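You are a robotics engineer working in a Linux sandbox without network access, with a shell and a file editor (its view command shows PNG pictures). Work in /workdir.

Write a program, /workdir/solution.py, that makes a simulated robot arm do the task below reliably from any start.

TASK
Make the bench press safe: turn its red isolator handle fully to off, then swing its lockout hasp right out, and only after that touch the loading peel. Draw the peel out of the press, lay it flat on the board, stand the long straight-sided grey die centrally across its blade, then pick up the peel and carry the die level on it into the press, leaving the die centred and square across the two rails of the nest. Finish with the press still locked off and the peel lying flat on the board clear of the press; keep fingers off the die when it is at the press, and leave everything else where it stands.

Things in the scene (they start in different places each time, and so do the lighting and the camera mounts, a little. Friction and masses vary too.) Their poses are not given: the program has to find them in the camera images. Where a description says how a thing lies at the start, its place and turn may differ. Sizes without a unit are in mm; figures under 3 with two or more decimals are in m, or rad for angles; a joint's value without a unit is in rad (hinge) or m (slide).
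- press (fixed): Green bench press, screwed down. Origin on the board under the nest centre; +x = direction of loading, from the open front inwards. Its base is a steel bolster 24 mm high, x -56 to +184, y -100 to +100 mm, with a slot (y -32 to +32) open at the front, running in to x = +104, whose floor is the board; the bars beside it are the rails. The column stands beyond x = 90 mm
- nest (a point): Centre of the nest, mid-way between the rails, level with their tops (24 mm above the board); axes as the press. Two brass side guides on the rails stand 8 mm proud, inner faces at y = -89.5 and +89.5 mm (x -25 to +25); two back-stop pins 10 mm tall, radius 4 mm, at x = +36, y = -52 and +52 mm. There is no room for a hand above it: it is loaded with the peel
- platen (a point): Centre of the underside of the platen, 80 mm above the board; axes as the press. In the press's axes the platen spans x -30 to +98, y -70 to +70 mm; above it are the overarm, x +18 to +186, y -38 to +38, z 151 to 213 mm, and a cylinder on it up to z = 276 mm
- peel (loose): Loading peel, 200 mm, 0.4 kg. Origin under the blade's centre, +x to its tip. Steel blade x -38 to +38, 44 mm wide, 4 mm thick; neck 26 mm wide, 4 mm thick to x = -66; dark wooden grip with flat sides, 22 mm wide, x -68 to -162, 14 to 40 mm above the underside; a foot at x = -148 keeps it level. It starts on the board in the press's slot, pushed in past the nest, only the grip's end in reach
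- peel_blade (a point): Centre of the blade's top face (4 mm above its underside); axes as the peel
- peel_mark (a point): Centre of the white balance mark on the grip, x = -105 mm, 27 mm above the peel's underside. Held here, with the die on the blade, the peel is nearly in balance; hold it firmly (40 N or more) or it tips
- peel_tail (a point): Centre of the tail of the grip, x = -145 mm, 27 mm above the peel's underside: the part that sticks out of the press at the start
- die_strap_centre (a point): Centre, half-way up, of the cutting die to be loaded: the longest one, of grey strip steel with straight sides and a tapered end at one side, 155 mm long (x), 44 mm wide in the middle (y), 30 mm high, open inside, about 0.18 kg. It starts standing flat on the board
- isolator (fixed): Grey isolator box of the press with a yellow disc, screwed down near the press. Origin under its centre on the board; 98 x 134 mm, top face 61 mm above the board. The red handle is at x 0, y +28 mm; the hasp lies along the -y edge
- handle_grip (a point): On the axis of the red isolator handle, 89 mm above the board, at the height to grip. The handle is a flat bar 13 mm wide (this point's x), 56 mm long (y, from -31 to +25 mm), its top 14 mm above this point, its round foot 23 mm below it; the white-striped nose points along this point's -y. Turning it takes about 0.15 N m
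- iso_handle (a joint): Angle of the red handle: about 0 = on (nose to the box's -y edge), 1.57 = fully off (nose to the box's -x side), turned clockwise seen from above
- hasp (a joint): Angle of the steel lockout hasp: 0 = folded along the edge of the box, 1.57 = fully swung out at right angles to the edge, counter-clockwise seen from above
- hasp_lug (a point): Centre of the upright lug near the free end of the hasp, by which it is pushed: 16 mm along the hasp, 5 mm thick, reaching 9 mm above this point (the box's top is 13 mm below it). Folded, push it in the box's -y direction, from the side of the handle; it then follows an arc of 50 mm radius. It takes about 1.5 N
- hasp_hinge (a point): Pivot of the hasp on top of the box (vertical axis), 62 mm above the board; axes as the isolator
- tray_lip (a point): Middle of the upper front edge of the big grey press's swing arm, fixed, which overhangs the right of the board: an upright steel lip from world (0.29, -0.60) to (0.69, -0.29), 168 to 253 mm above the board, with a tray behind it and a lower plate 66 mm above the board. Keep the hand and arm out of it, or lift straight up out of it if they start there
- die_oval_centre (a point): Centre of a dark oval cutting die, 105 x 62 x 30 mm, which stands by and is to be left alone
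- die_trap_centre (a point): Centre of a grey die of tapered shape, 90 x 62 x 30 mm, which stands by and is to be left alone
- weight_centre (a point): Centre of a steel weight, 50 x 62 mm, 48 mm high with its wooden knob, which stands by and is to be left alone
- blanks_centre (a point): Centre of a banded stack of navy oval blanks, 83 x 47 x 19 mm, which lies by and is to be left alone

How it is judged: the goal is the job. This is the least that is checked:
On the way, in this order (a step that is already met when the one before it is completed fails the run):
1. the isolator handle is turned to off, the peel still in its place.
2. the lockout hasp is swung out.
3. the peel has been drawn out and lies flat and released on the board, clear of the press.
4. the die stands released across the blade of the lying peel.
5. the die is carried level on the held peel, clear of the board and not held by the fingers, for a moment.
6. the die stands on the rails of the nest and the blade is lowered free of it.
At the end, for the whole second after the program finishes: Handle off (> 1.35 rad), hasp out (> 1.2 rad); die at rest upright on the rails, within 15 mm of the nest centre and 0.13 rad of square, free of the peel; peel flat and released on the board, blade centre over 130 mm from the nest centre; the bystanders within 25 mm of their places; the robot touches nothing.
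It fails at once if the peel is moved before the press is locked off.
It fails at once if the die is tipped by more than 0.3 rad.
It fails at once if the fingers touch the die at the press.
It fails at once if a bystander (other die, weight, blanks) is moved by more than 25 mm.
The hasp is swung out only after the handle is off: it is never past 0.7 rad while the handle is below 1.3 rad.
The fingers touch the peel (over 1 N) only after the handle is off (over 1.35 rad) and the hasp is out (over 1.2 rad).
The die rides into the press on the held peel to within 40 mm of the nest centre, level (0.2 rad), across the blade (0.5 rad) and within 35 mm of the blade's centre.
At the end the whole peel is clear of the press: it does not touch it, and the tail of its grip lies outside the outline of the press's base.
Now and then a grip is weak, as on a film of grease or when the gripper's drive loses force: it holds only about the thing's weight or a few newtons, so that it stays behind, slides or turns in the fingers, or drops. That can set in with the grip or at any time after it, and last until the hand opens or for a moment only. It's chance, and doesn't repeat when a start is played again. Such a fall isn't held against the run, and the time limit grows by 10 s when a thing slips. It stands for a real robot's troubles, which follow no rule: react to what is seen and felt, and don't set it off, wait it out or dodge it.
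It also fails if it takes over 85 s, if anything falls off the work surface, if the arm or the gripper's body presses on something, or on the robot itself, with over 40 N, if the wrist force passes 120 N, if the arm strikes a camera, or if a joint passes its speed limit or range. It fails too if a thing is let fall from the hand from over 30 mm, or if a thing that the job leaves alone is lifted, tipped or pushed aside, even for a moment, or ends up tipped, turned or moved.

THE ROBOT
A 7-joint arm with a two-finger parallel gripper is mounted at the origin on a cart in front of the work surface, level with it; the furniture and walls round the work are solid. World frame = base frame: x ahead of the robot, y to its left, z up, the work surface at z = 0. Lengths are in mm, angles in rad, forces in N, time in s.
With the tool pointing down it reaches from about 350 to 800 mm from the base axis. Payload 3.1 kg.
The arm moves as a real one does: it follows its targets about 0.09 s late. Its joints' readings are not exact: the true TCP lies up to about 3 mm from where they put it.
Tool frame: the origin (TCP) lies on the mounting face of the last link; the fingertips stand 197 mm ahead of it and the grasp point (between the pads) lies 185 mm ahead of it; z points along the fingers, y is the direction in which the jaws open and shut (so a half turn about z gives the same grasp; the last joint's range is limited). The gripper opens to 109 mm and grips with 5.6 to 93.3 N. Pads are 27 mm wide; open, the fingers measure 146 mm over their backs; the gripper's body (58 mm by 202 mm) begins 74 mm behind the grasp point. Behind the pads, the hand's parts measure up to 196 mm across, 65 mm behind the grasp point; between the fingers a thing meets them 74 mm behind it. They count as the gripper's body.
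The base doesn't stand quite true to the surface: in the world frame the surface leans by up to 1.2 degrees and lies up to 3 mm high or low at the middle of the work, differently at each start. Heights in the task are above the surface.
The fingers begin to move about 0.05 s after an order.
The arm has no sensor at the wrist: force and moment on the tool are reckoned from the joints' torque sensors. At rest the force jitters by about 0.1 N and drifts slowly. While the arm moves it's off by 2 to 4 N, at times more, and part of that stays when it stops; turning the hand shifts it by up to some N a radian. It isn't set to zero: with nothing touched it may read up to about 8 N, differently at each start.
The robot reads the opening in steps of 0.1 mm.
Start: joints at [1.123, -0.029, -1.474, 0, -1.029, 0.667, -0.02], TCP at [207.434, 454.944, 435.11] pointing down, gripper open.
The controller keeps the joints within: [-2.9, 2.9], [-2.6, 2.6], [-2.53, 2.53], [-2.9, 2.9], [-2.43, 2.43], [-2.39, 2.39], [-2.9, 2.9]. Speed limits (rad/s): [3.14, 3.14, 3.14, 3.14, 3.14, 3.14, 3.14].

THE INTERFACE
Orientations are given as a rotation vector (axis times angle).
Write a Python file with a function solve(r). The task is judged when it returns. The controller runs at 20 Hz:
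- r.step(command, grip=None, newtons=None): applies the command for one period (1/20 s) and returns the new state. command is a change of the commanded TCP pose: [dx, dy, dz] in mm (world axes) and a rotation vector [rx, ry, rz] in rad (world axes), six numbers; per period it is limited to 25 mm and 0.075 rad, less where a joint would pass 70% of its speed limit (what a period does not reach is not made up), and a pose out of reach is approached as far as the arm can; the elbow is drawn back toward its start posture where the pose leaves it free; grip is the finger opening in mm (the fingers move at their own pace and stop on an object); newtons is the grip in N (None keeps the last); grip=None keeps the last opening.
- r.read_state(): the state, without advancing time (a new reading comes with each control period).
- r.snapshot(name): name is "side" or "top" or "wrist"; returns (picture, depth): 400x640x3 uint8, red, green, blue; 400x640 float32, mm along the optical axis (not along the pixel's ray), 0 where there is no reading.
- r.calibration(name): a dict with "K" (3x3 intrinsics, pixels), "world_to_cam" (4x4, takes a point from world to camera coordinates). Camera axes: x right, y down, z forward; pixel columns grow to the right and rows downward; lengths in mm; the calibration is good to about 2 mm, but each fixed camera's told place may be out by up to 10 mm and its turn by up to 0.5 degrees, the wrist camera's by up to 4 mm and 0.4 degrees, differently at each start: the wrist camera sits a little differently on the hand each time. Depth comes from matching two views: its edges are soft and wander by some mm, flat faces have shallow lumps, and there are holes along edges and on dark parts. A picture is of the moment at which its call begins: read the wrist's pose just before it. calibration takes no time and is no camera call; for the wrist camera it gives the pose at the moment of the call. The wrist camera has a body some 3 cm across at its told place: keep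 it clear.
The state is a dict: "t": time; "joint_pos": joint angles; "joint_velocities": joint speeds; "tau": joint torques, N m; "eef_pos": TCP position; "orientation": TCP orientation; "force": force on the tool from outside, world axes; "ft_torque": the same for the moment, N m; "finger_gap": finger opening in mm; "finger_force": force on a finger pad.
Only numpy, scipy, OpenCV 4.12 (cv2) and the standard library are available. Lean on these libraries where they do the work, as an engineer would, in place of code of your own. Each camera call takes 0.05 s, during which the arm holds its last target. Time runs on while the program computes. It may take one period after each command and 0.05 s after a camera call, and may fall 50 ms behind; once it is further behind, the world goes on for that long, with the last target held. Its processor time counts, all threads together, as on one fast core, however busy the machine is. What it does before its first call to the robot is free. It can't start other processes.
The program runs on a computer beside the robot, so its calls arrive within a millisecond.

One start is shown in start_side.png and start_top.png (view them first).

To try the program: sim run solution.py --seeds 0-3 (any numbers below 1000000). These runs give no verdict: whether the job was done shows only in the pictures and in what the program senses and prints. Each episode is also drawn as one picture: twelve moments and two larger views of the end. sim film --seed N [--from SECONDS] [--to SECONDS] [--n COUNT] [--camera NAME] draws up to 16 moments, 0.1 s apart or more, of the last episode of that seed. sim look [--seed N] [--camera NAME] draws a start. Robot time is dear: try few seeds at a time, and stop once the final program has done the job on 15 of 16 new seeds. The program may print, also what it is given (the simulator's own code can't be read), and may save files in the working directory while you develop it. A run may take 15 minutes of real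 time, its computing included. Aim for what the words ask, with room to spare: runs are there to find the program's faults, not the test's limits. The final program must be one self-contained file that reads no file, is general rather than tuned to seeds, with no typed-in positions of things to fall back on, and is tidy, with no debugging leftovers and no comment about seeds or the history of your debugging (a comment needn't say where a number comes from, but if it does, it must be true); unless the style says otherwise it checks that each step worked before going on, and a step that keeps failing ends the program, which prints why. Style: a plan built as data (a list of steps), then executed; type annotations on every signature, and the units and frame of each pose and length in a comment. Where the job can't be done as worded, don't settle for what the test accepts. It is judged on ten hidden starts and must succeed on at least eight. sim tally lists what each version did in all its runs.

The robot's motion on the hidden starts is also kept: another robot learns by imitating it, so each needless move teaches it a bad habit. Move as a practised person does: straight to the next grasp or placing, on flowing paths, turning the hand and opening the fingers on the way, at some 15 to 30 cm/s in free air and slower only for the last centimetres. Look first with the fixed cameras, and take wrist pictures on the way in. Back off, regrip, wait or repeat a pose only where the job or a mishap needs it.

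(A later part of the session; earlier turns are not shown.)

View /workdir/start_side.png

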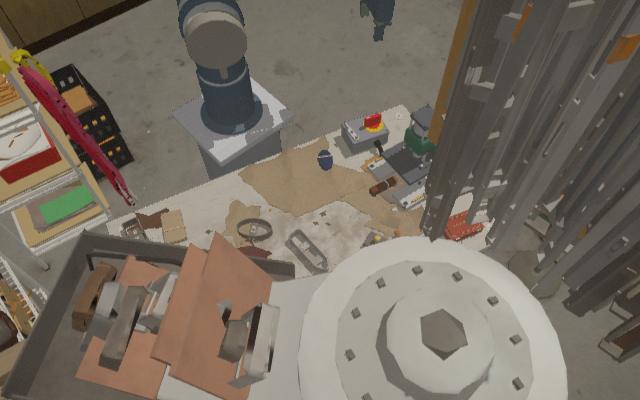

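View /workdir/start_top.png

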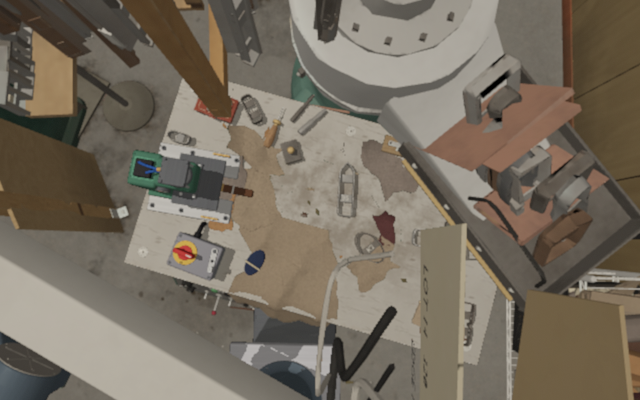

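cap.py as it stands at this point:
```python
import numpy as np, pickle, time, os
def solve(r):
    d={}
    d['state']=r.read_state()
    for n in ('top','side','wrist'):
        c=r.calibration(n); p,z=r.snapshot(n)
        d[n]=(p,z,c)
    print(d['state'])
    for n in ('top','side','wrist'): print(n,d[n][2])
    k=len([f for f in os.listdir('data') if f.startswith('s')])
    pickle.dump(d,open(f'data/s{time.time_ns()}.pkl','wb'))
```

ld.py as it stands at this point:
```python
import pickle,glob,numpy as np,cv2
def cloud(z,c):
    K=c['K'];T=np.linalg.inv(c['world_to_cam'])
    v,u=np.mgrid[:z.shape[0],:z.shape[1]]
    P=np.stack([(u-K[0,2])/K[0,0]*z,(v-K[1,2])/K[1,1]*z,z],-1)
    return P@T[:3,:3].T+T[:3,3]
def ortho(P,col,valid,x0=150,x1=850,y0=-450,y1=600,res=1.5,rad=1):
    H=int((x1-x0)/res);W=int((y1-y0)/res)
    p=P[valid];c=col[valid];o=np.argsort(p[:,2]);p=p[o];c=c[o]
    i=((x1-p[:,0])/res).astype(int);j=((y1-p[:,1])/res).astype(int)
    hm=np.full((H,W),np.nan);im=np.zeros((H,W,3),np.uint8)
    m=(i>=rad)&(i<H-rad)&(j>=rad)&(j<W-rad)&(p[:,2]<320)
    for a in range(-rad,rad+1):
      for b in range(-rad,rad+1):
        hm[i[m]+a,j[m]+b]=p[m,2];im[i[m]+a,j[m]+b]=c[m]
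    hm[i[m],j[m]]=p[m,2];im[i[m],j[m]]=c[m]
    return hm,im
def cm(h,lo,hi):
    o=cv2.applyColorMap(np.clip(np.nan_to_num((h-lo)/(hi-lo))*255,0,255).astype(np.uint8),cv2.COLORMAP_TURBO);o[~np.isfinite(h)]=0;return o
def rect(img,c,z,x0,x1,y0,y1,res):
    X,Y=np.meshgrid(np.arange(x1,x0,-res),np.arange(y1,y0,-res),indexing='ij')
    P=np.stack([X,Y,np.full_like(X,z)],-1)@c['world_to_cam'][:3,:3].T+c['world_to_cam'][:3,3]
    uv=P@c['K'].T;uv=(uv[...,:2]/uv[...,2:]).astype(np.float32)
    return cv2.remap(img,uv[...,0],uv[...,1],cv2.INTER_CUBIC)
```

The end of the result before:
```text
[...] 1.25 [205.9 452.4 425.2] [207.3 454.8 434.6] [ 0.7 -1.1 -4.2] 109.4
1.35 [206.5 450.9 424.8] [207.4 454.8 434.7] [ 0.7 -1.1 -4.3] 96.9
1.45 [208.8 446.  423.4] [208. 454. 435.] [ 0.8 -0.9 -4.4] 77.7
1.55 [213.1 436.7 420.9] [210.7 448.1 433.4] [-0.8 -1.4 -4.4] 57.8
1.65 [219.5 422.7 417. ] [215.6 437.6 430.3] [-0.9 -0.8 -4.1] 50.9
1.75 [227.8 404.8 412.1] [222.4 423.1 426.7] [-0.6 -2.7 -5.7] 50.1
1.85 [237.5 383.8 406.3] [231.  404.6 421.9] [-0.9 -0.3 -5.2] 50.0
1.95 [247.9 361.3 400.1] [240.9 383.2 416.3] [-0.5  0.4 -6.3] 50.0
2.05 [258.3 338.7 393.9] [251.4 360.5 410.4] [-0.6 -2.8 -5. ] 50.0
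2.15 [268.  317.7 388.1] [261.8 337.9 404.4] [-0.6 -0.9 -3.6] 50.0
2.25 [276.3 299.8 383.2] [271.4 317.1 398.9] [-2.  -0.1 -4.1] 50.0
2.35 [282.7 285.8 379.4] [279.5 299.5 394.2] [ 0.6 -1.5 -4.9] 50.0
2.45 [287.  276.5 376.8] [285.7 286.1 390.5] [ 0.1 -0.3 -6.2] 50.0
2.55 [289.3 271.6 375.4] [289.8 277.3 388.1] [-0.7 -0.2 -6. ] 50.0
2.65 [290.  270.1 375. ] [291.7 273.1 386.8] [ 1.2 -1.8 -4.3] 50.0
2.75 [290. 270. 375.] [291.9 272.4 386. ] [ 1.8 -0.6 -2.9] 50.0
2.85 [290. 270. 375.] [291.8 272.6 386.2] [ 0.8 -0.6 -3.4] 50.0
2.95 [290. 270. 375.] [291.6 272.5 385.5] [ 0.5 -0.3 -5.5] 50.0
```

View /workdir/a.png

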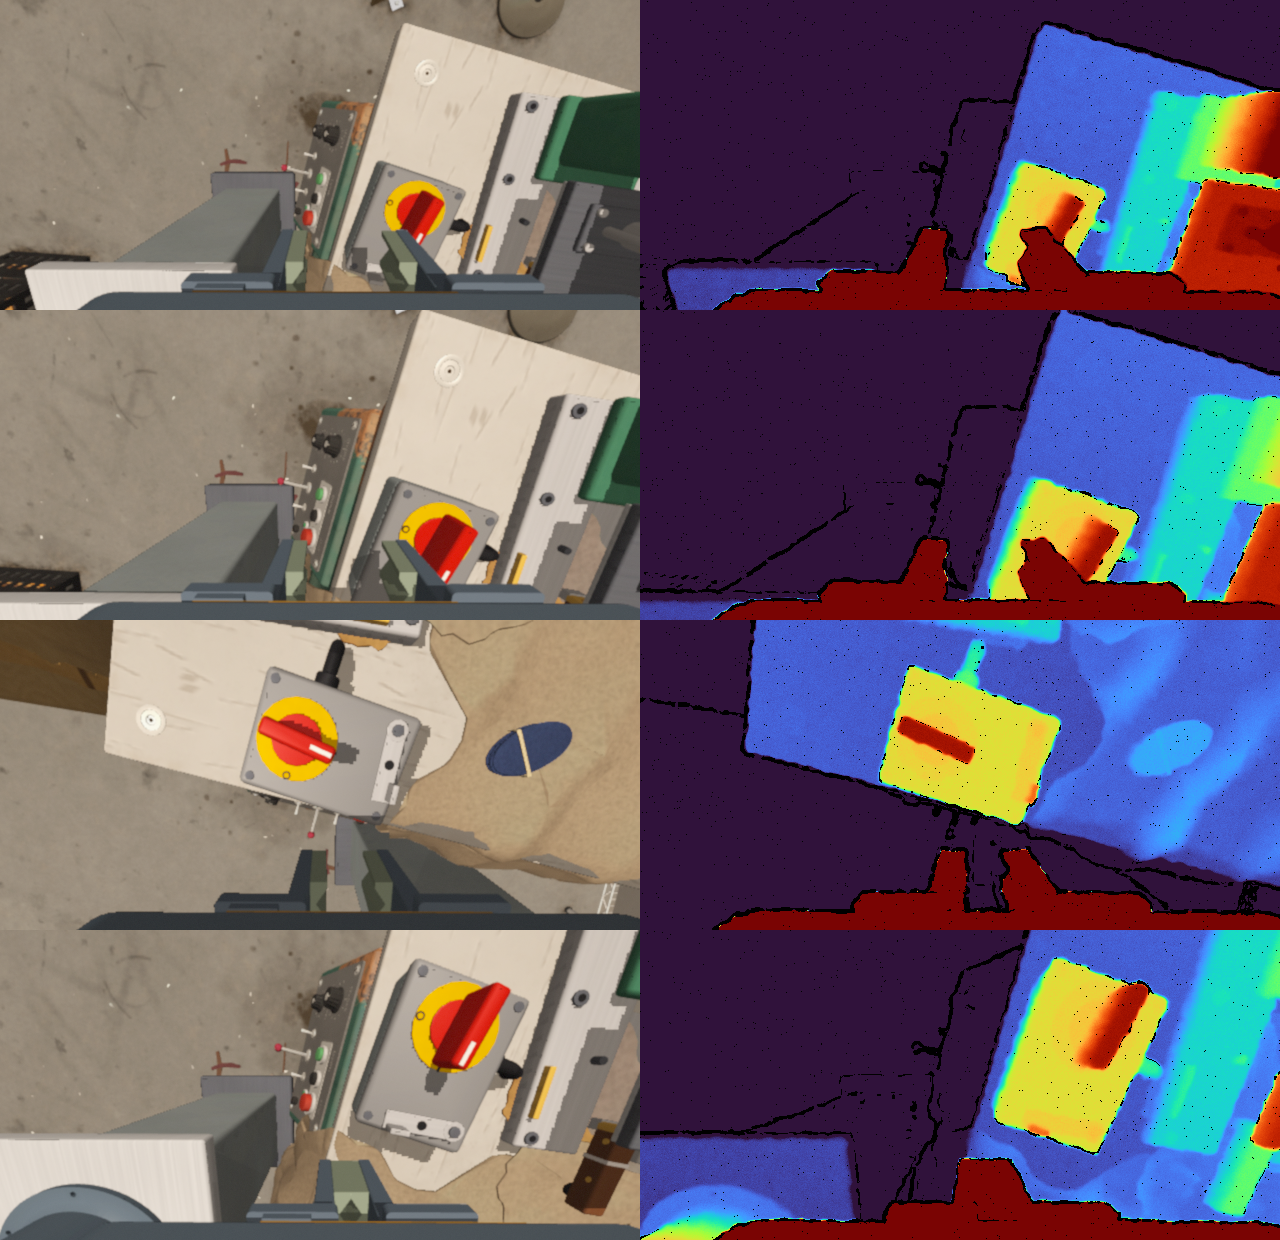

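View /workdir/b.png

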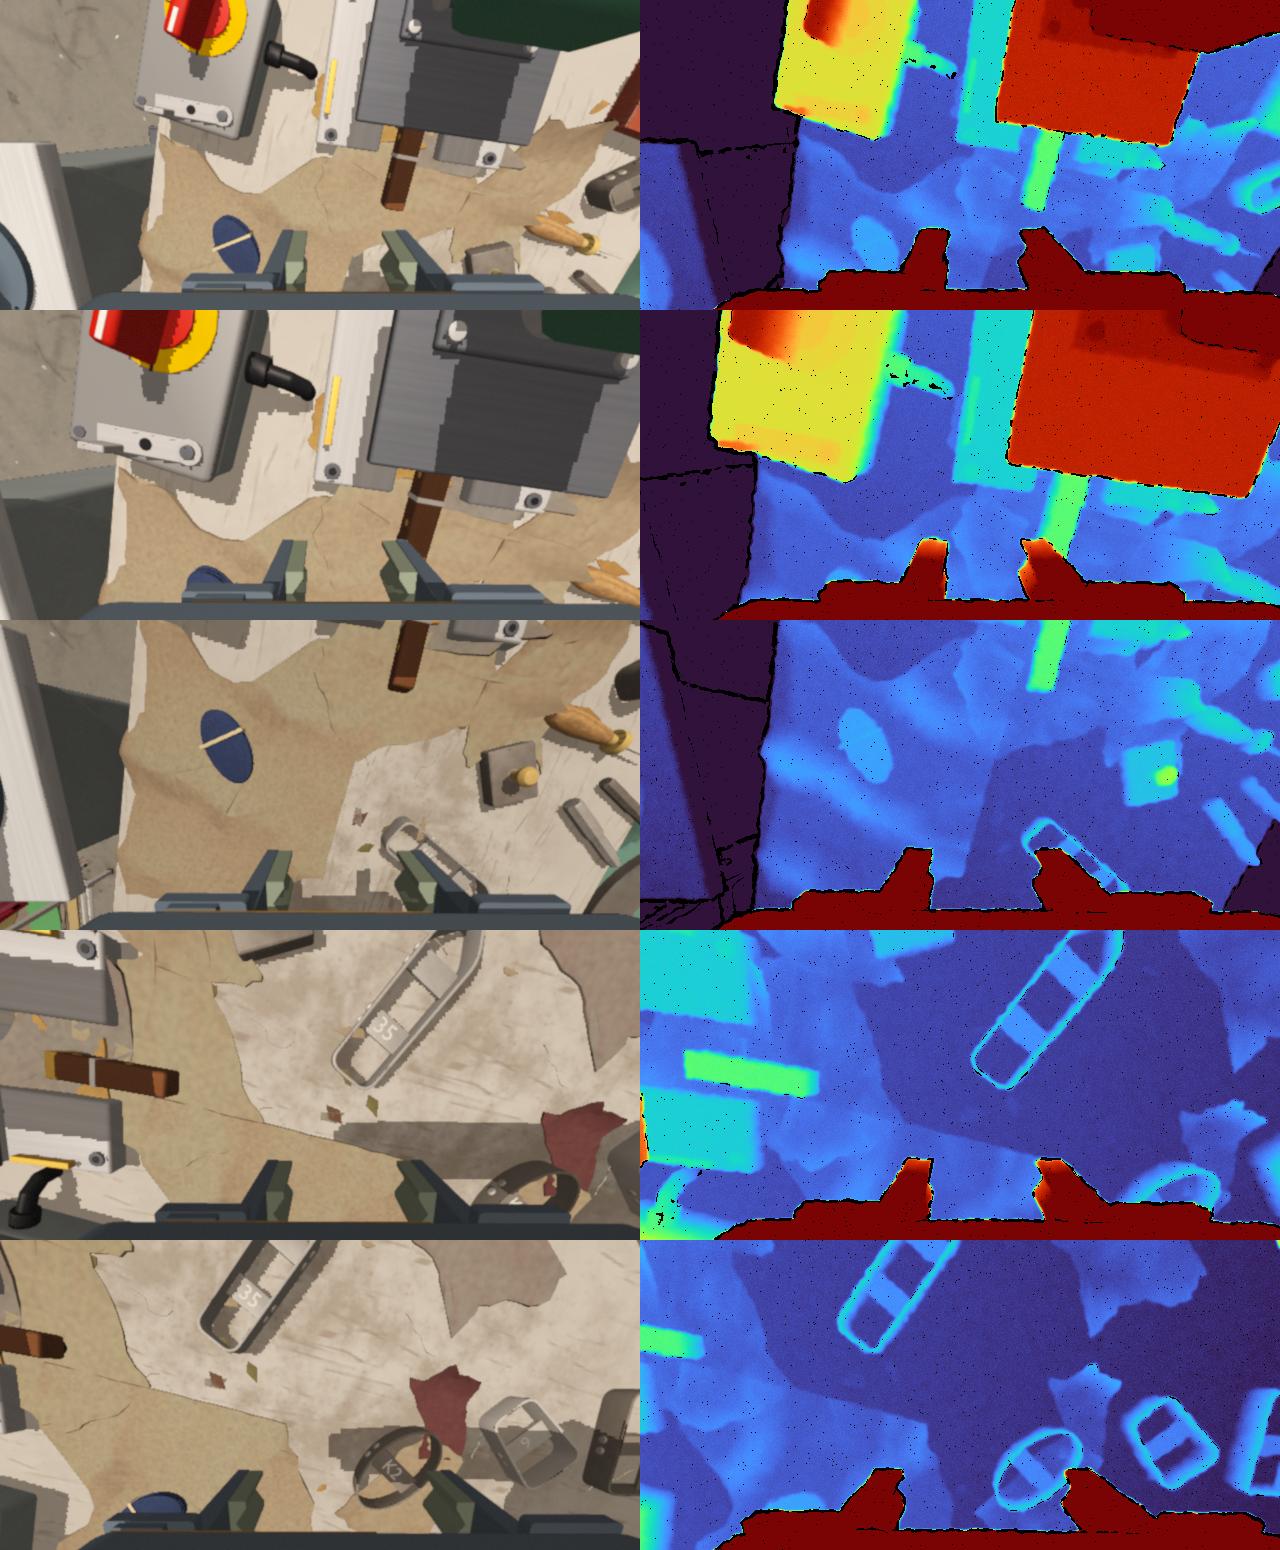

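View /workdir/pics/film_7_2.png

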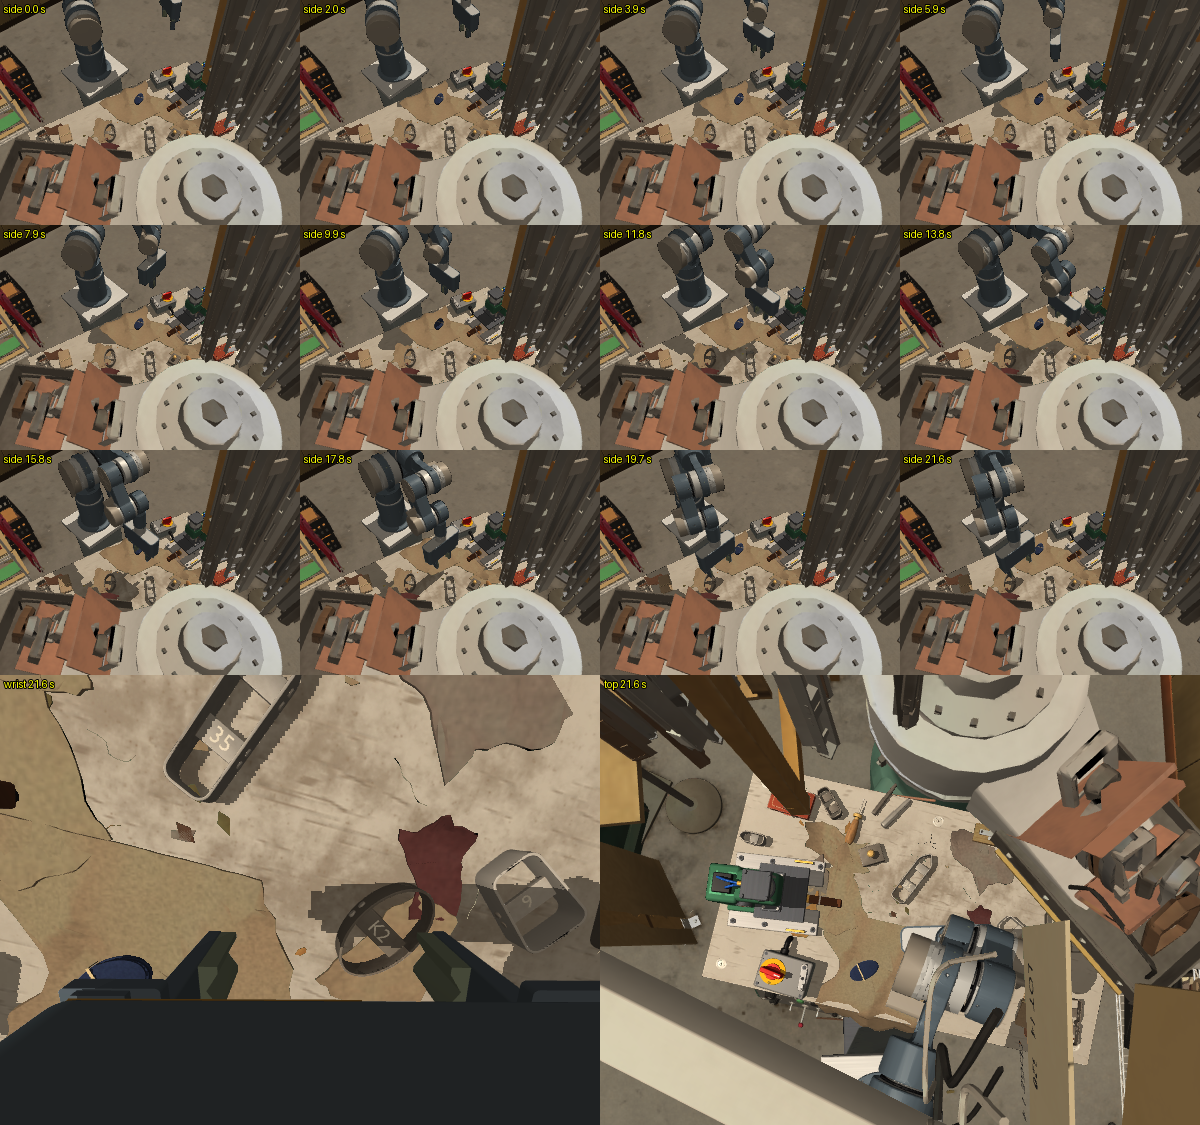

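```bash
cd /workdir; cat > cap.py <<'E'
import numpy as np, pickle, time, os
def solve(r):
    d={}
    d['state']=r.read_state()
    for n in ('top','side','wrist','top2'):
        m=n.rstrip('2');c=r.calibration(m); p,z=r.snapshot(m)
        d[n]=(p,z,c)
    k='%.2f'%-d['top'][2]['world_to_cam'][0,3]
    print('key',k)
    pickle.dump(d,open(f'data/k{k}.pkl','wb'))
E
sim run cap.py --seeds 6-23 > cap.log; python3 - <<'E'
import re,os
t=open('cap.log').read()
for s,k in re.findall(r'seed (\d+): ran.*?key ([\d.]+)',t,re.S): os.rename(f'data/k{k}.pkl',f'data/start{s}.pkl')
from ld import *
l=[]
for k in range(24):
    d=pickle.load(open(f'data/start{k}.pkl','rb'));p,z,c=d['top']
    im=rect(p[...,::-1].copy(),c,15.,300.,800.,-420.,400.,1.6)
    for x in range(400,800,100): 
        for y in range(-400,400,100): cv2.circle(im,(int((400-y)/1.6),int((800-x)/1.6)),1,(0,0,255),-1)
    cv2.putText(im,str(k),(5,20),0,.7,(0,255,255),2);l.append(im)
cv2.imwrite('a.png',np.vstack([np.hstack(l[i:i+3]) for i in range(0,12,3)]))
cv2.imwrite('b.png',np.vstack([np.hstack(l[i:i+3]) for i in range(12,24,3)]))
d=pickle.load(open(f'data/start8.pkl','rb'))
a=d['top'][1];b=d['top2'][1];m=(a>0)&(b>0);df=np.where(m,a-b,0)
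print(df[150:250,280:400].std(),cv2.GaussianBlur(df,(0,0),3)[150:250,280:400].std())
print((d['top'][0].astype(float)-d['top2'][0]).std())
E
```

View /workdir/a.png

View /workdir/b.png

```text
Traceback (most recent call last):
  File "<stdin>", line 3, in <module>
FileNotFoundError: [Errno 2] No such file or directory: 'data/k48.00.pkl' -> 'data/start19.pkl'
```

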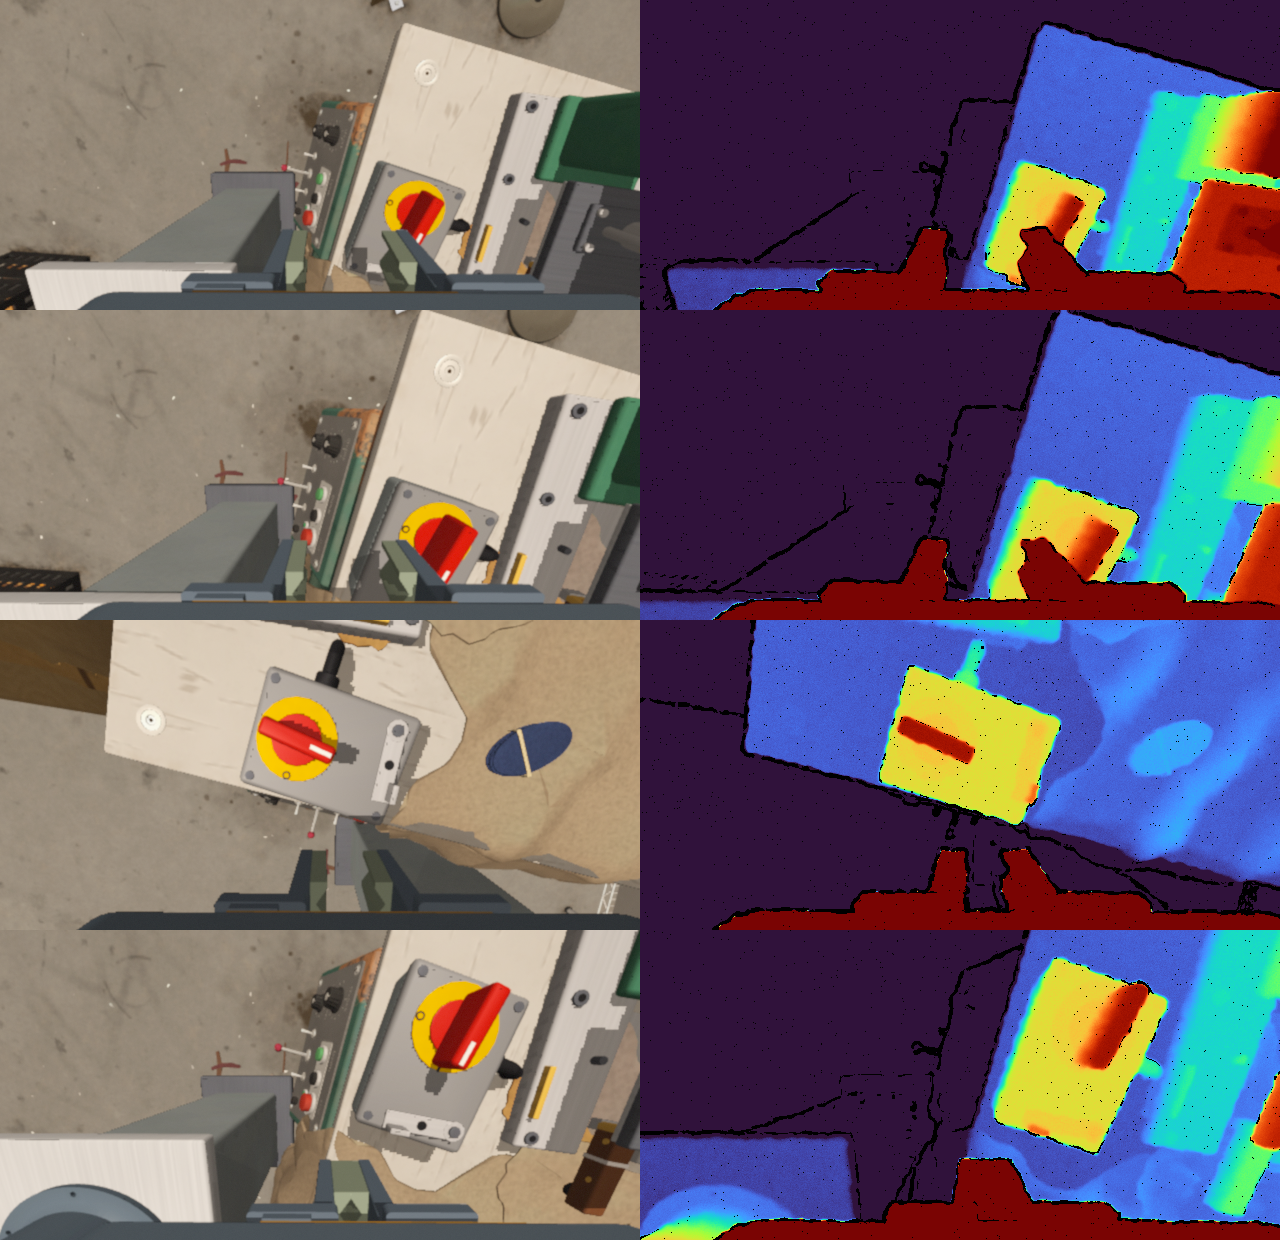

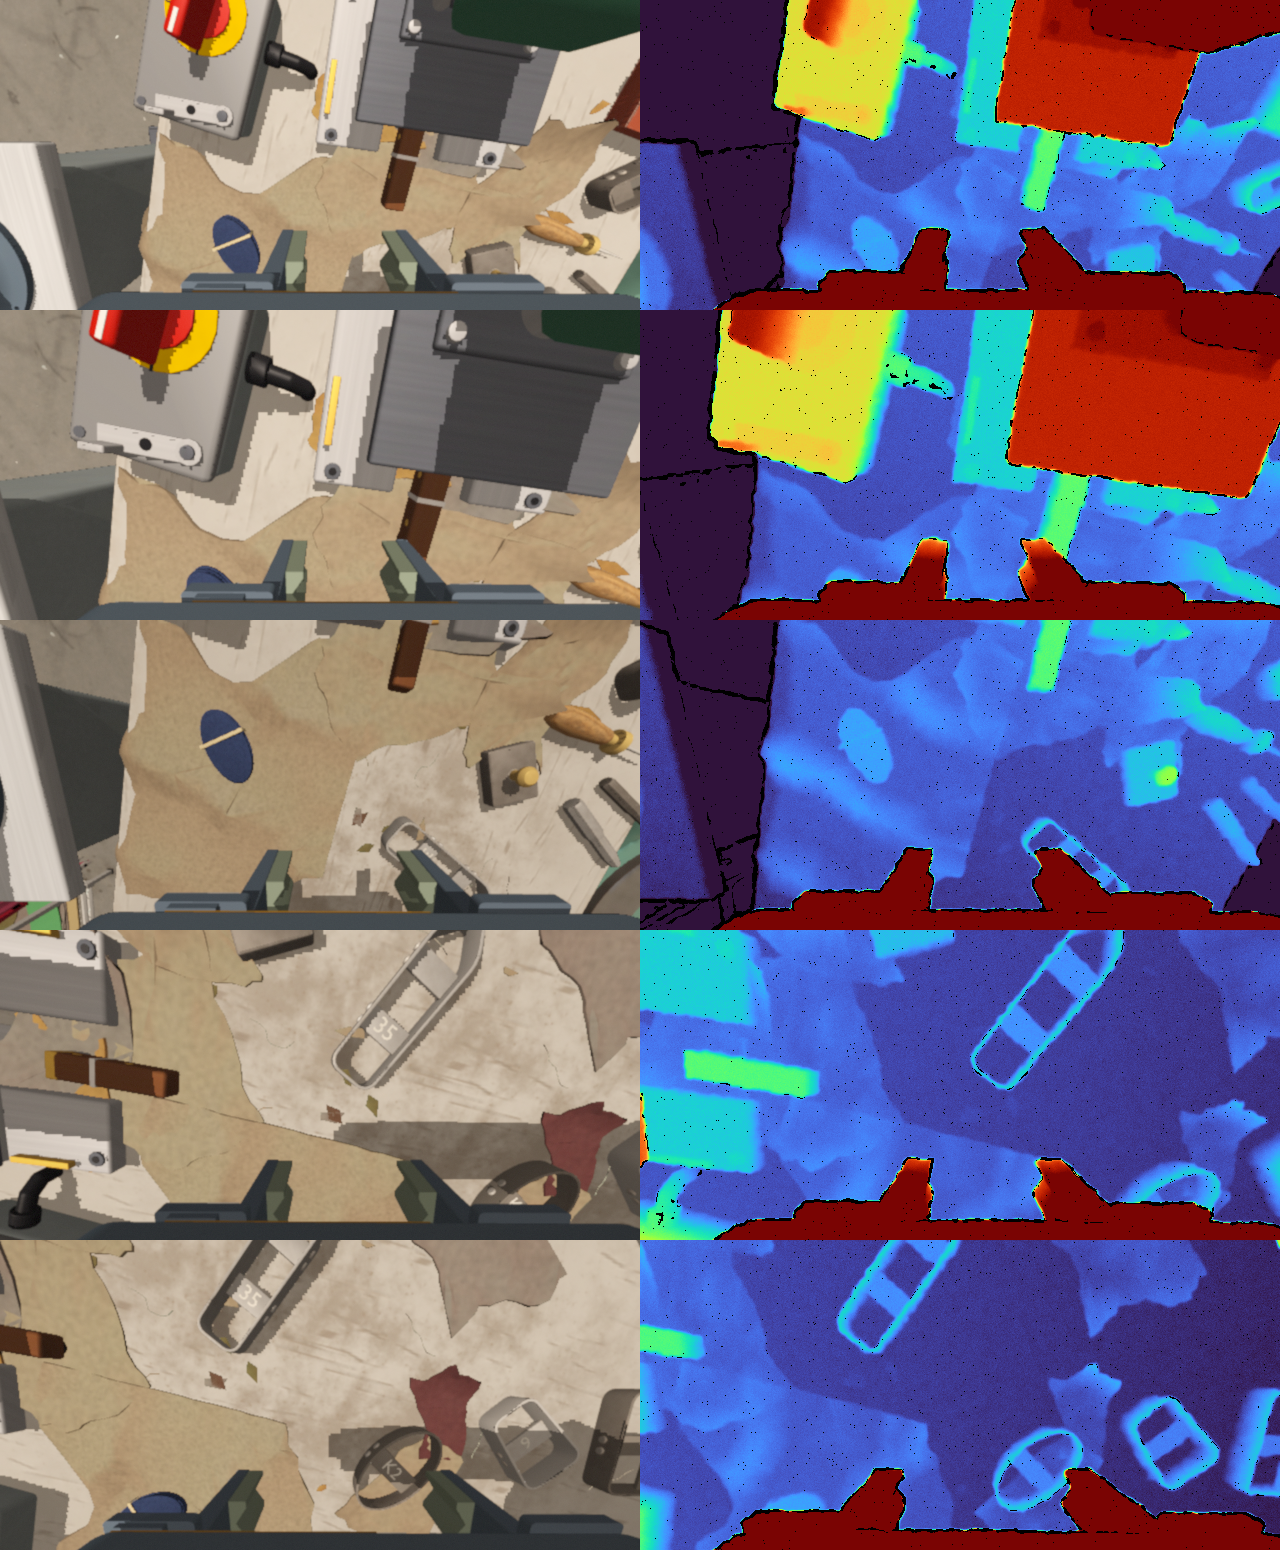

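```bash
cd /workdir; grep key cap.log | tr '\n' ' '; python3 - <<'E'
import re,os
t=open('cap.log').read()
for s,k in re.findall(r'seed (\d+): ran.*?key ([\d.]+)',t,re.S):
    if os.path.exists(f'data/k{k}.pkl'): os.rename(f'data/k{k}.pkl',f'data/start{s}.pkl')
from ld import *
l=[]
for k in range(24):
    if not os.path.exists(f'data/start{k}.pkl'): l.append(l[-1]*0);continue
    d=pickle.load(open(f'data/start{k}.pkl','rb'));p,z,c=d['top']
    im=rect(p[...,::-1].copy(),c,15.,300.,800.,-420.,400.,1.6)
    for x in range(400,800,100): 
        for y in range(-400,400,100): cv2.circle(im,(int((400-y)/1.6),int((800-x)/1.6)),1,(0,0,255),-1)
    cv2.putText(im,str(k),(5,20),0,.7,(0,255,255),2);l.append(im)
cv2.imwrite('a.png',np.vstack([np.hstack(l[i:i+3]) for i in range(0,12,3)]))
cv2.imwrite('b.png',np.vstack([np.hstack(l[i:i+3]) for i in range(12,24,3)]))
d=pickle.load(open(f'data/start8.pkl','rb'))
a=d['top'][1];b=d['top2'][1];m=(a>0)&(b>0);df=np.where(m,a-b,0)
print(df[150:230,280:380].std(),cv2.GaussianBlur(df,(0,0),3)[150:230,280:380].std())
print((d['top'][0].astype(float)-d['top2'][0]).std())
E
```

View /workdir/a.png

View /workdir/b.png

```text
    key 87.60     key 81.96     key 60.00     key 47.60     key 65.59     key 66.26     key 77.28     key 37.82     key 41.48     key 48.00     key 62.95     key 43.76     key 38.82     key 48.00     key 80.84     key 80.57     key 67.52     key 101.06 5.293795 2.1575575
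0.7703072029489791
```

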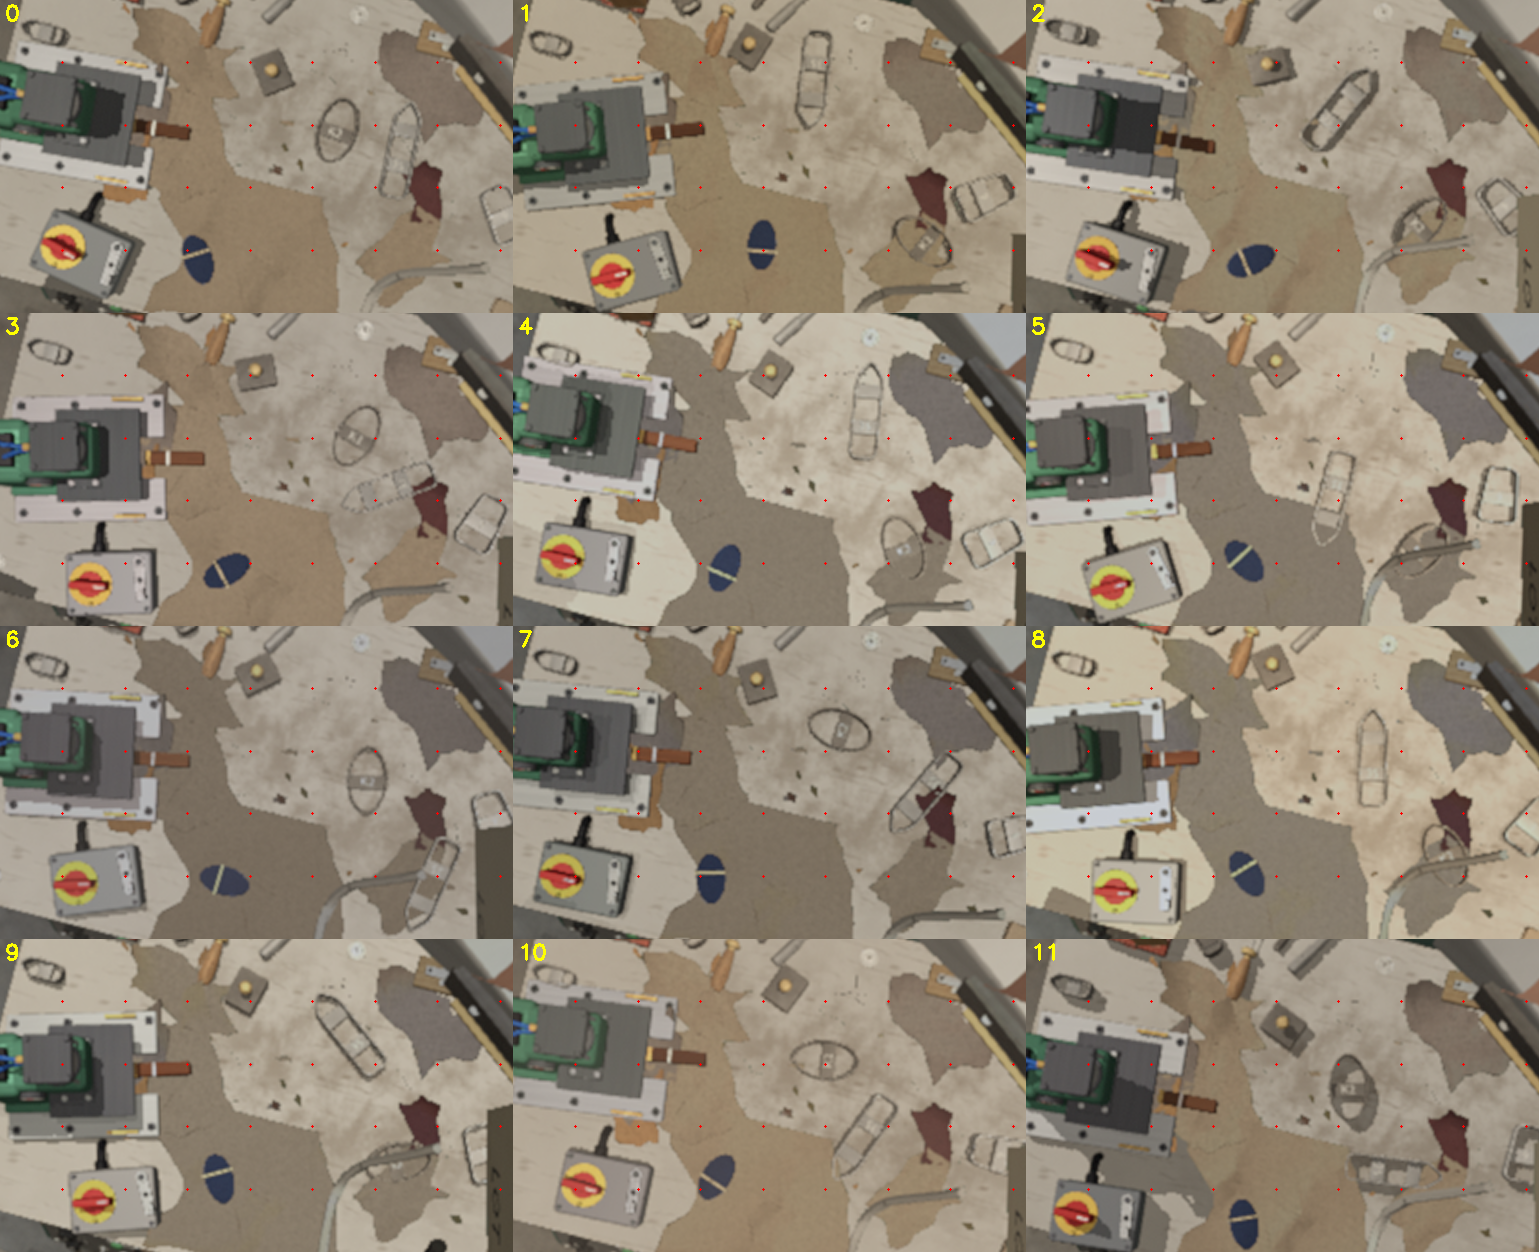

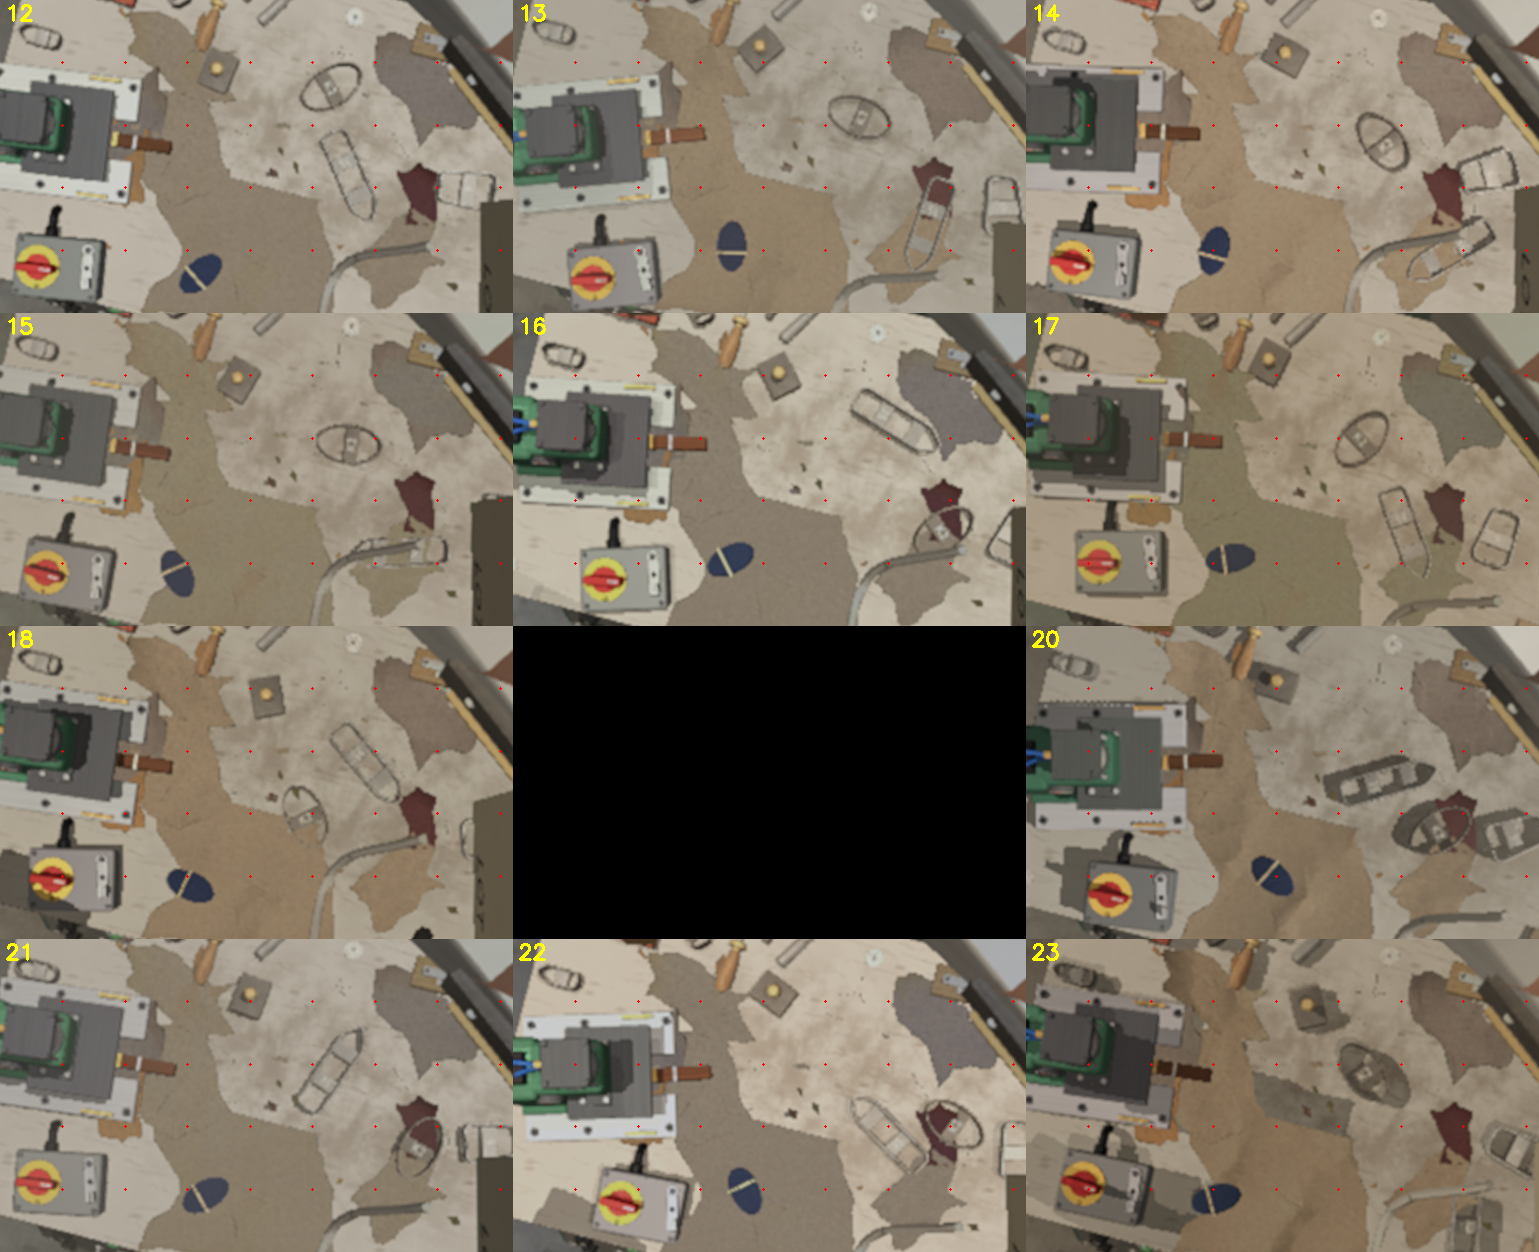

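```bash
cd /workdir; python3 - <<'E'
from ld import *
log,pics=pickle.load(open('data/ex1.pkl','rb'))
W=[p for p in pics if p[0]=='wrist']
def show(k,zp,x0,x1,y0,y1,res,lo,hi):
    n,p,z,c,s=W[k];h=cloud(z,c)[...,2].astype(np.float32);h[z==0]=np.nan
    a=rect(p[...,::-1].copy(),c,zp,x0,x1,y0,y1,res);b=cm(rect(h,c,zp,x0,x1,y0,y1,res),lo,hi)
    for im in(a,b):
      for x in np.arange(x0,x1,10):
        for y in np.arange(y0,y1,10): cv2.circle(im,(int((y1-y)/res),int((x1-x)/res)),2 if x%50==0 and y%50==0 else 1,(255,0,255),-1)
    return np.hstack([a,b])
cv2.imwrite('a.png',np.vstack([show(4,66.,310.,460.,160.,340.,.25,55,90),show(7,66.,310.,460.,160.,340.,.25,55,90)]))
cv2.imwrite('b.png',np.vstack([show(9,28.,540.,690.,-190.,-10.,.25,-5,35),show(9,42.,520.,620.,40.,220.,.25,0,50)]))
E
```

View /workdir/a.png

View /workdir/b.png

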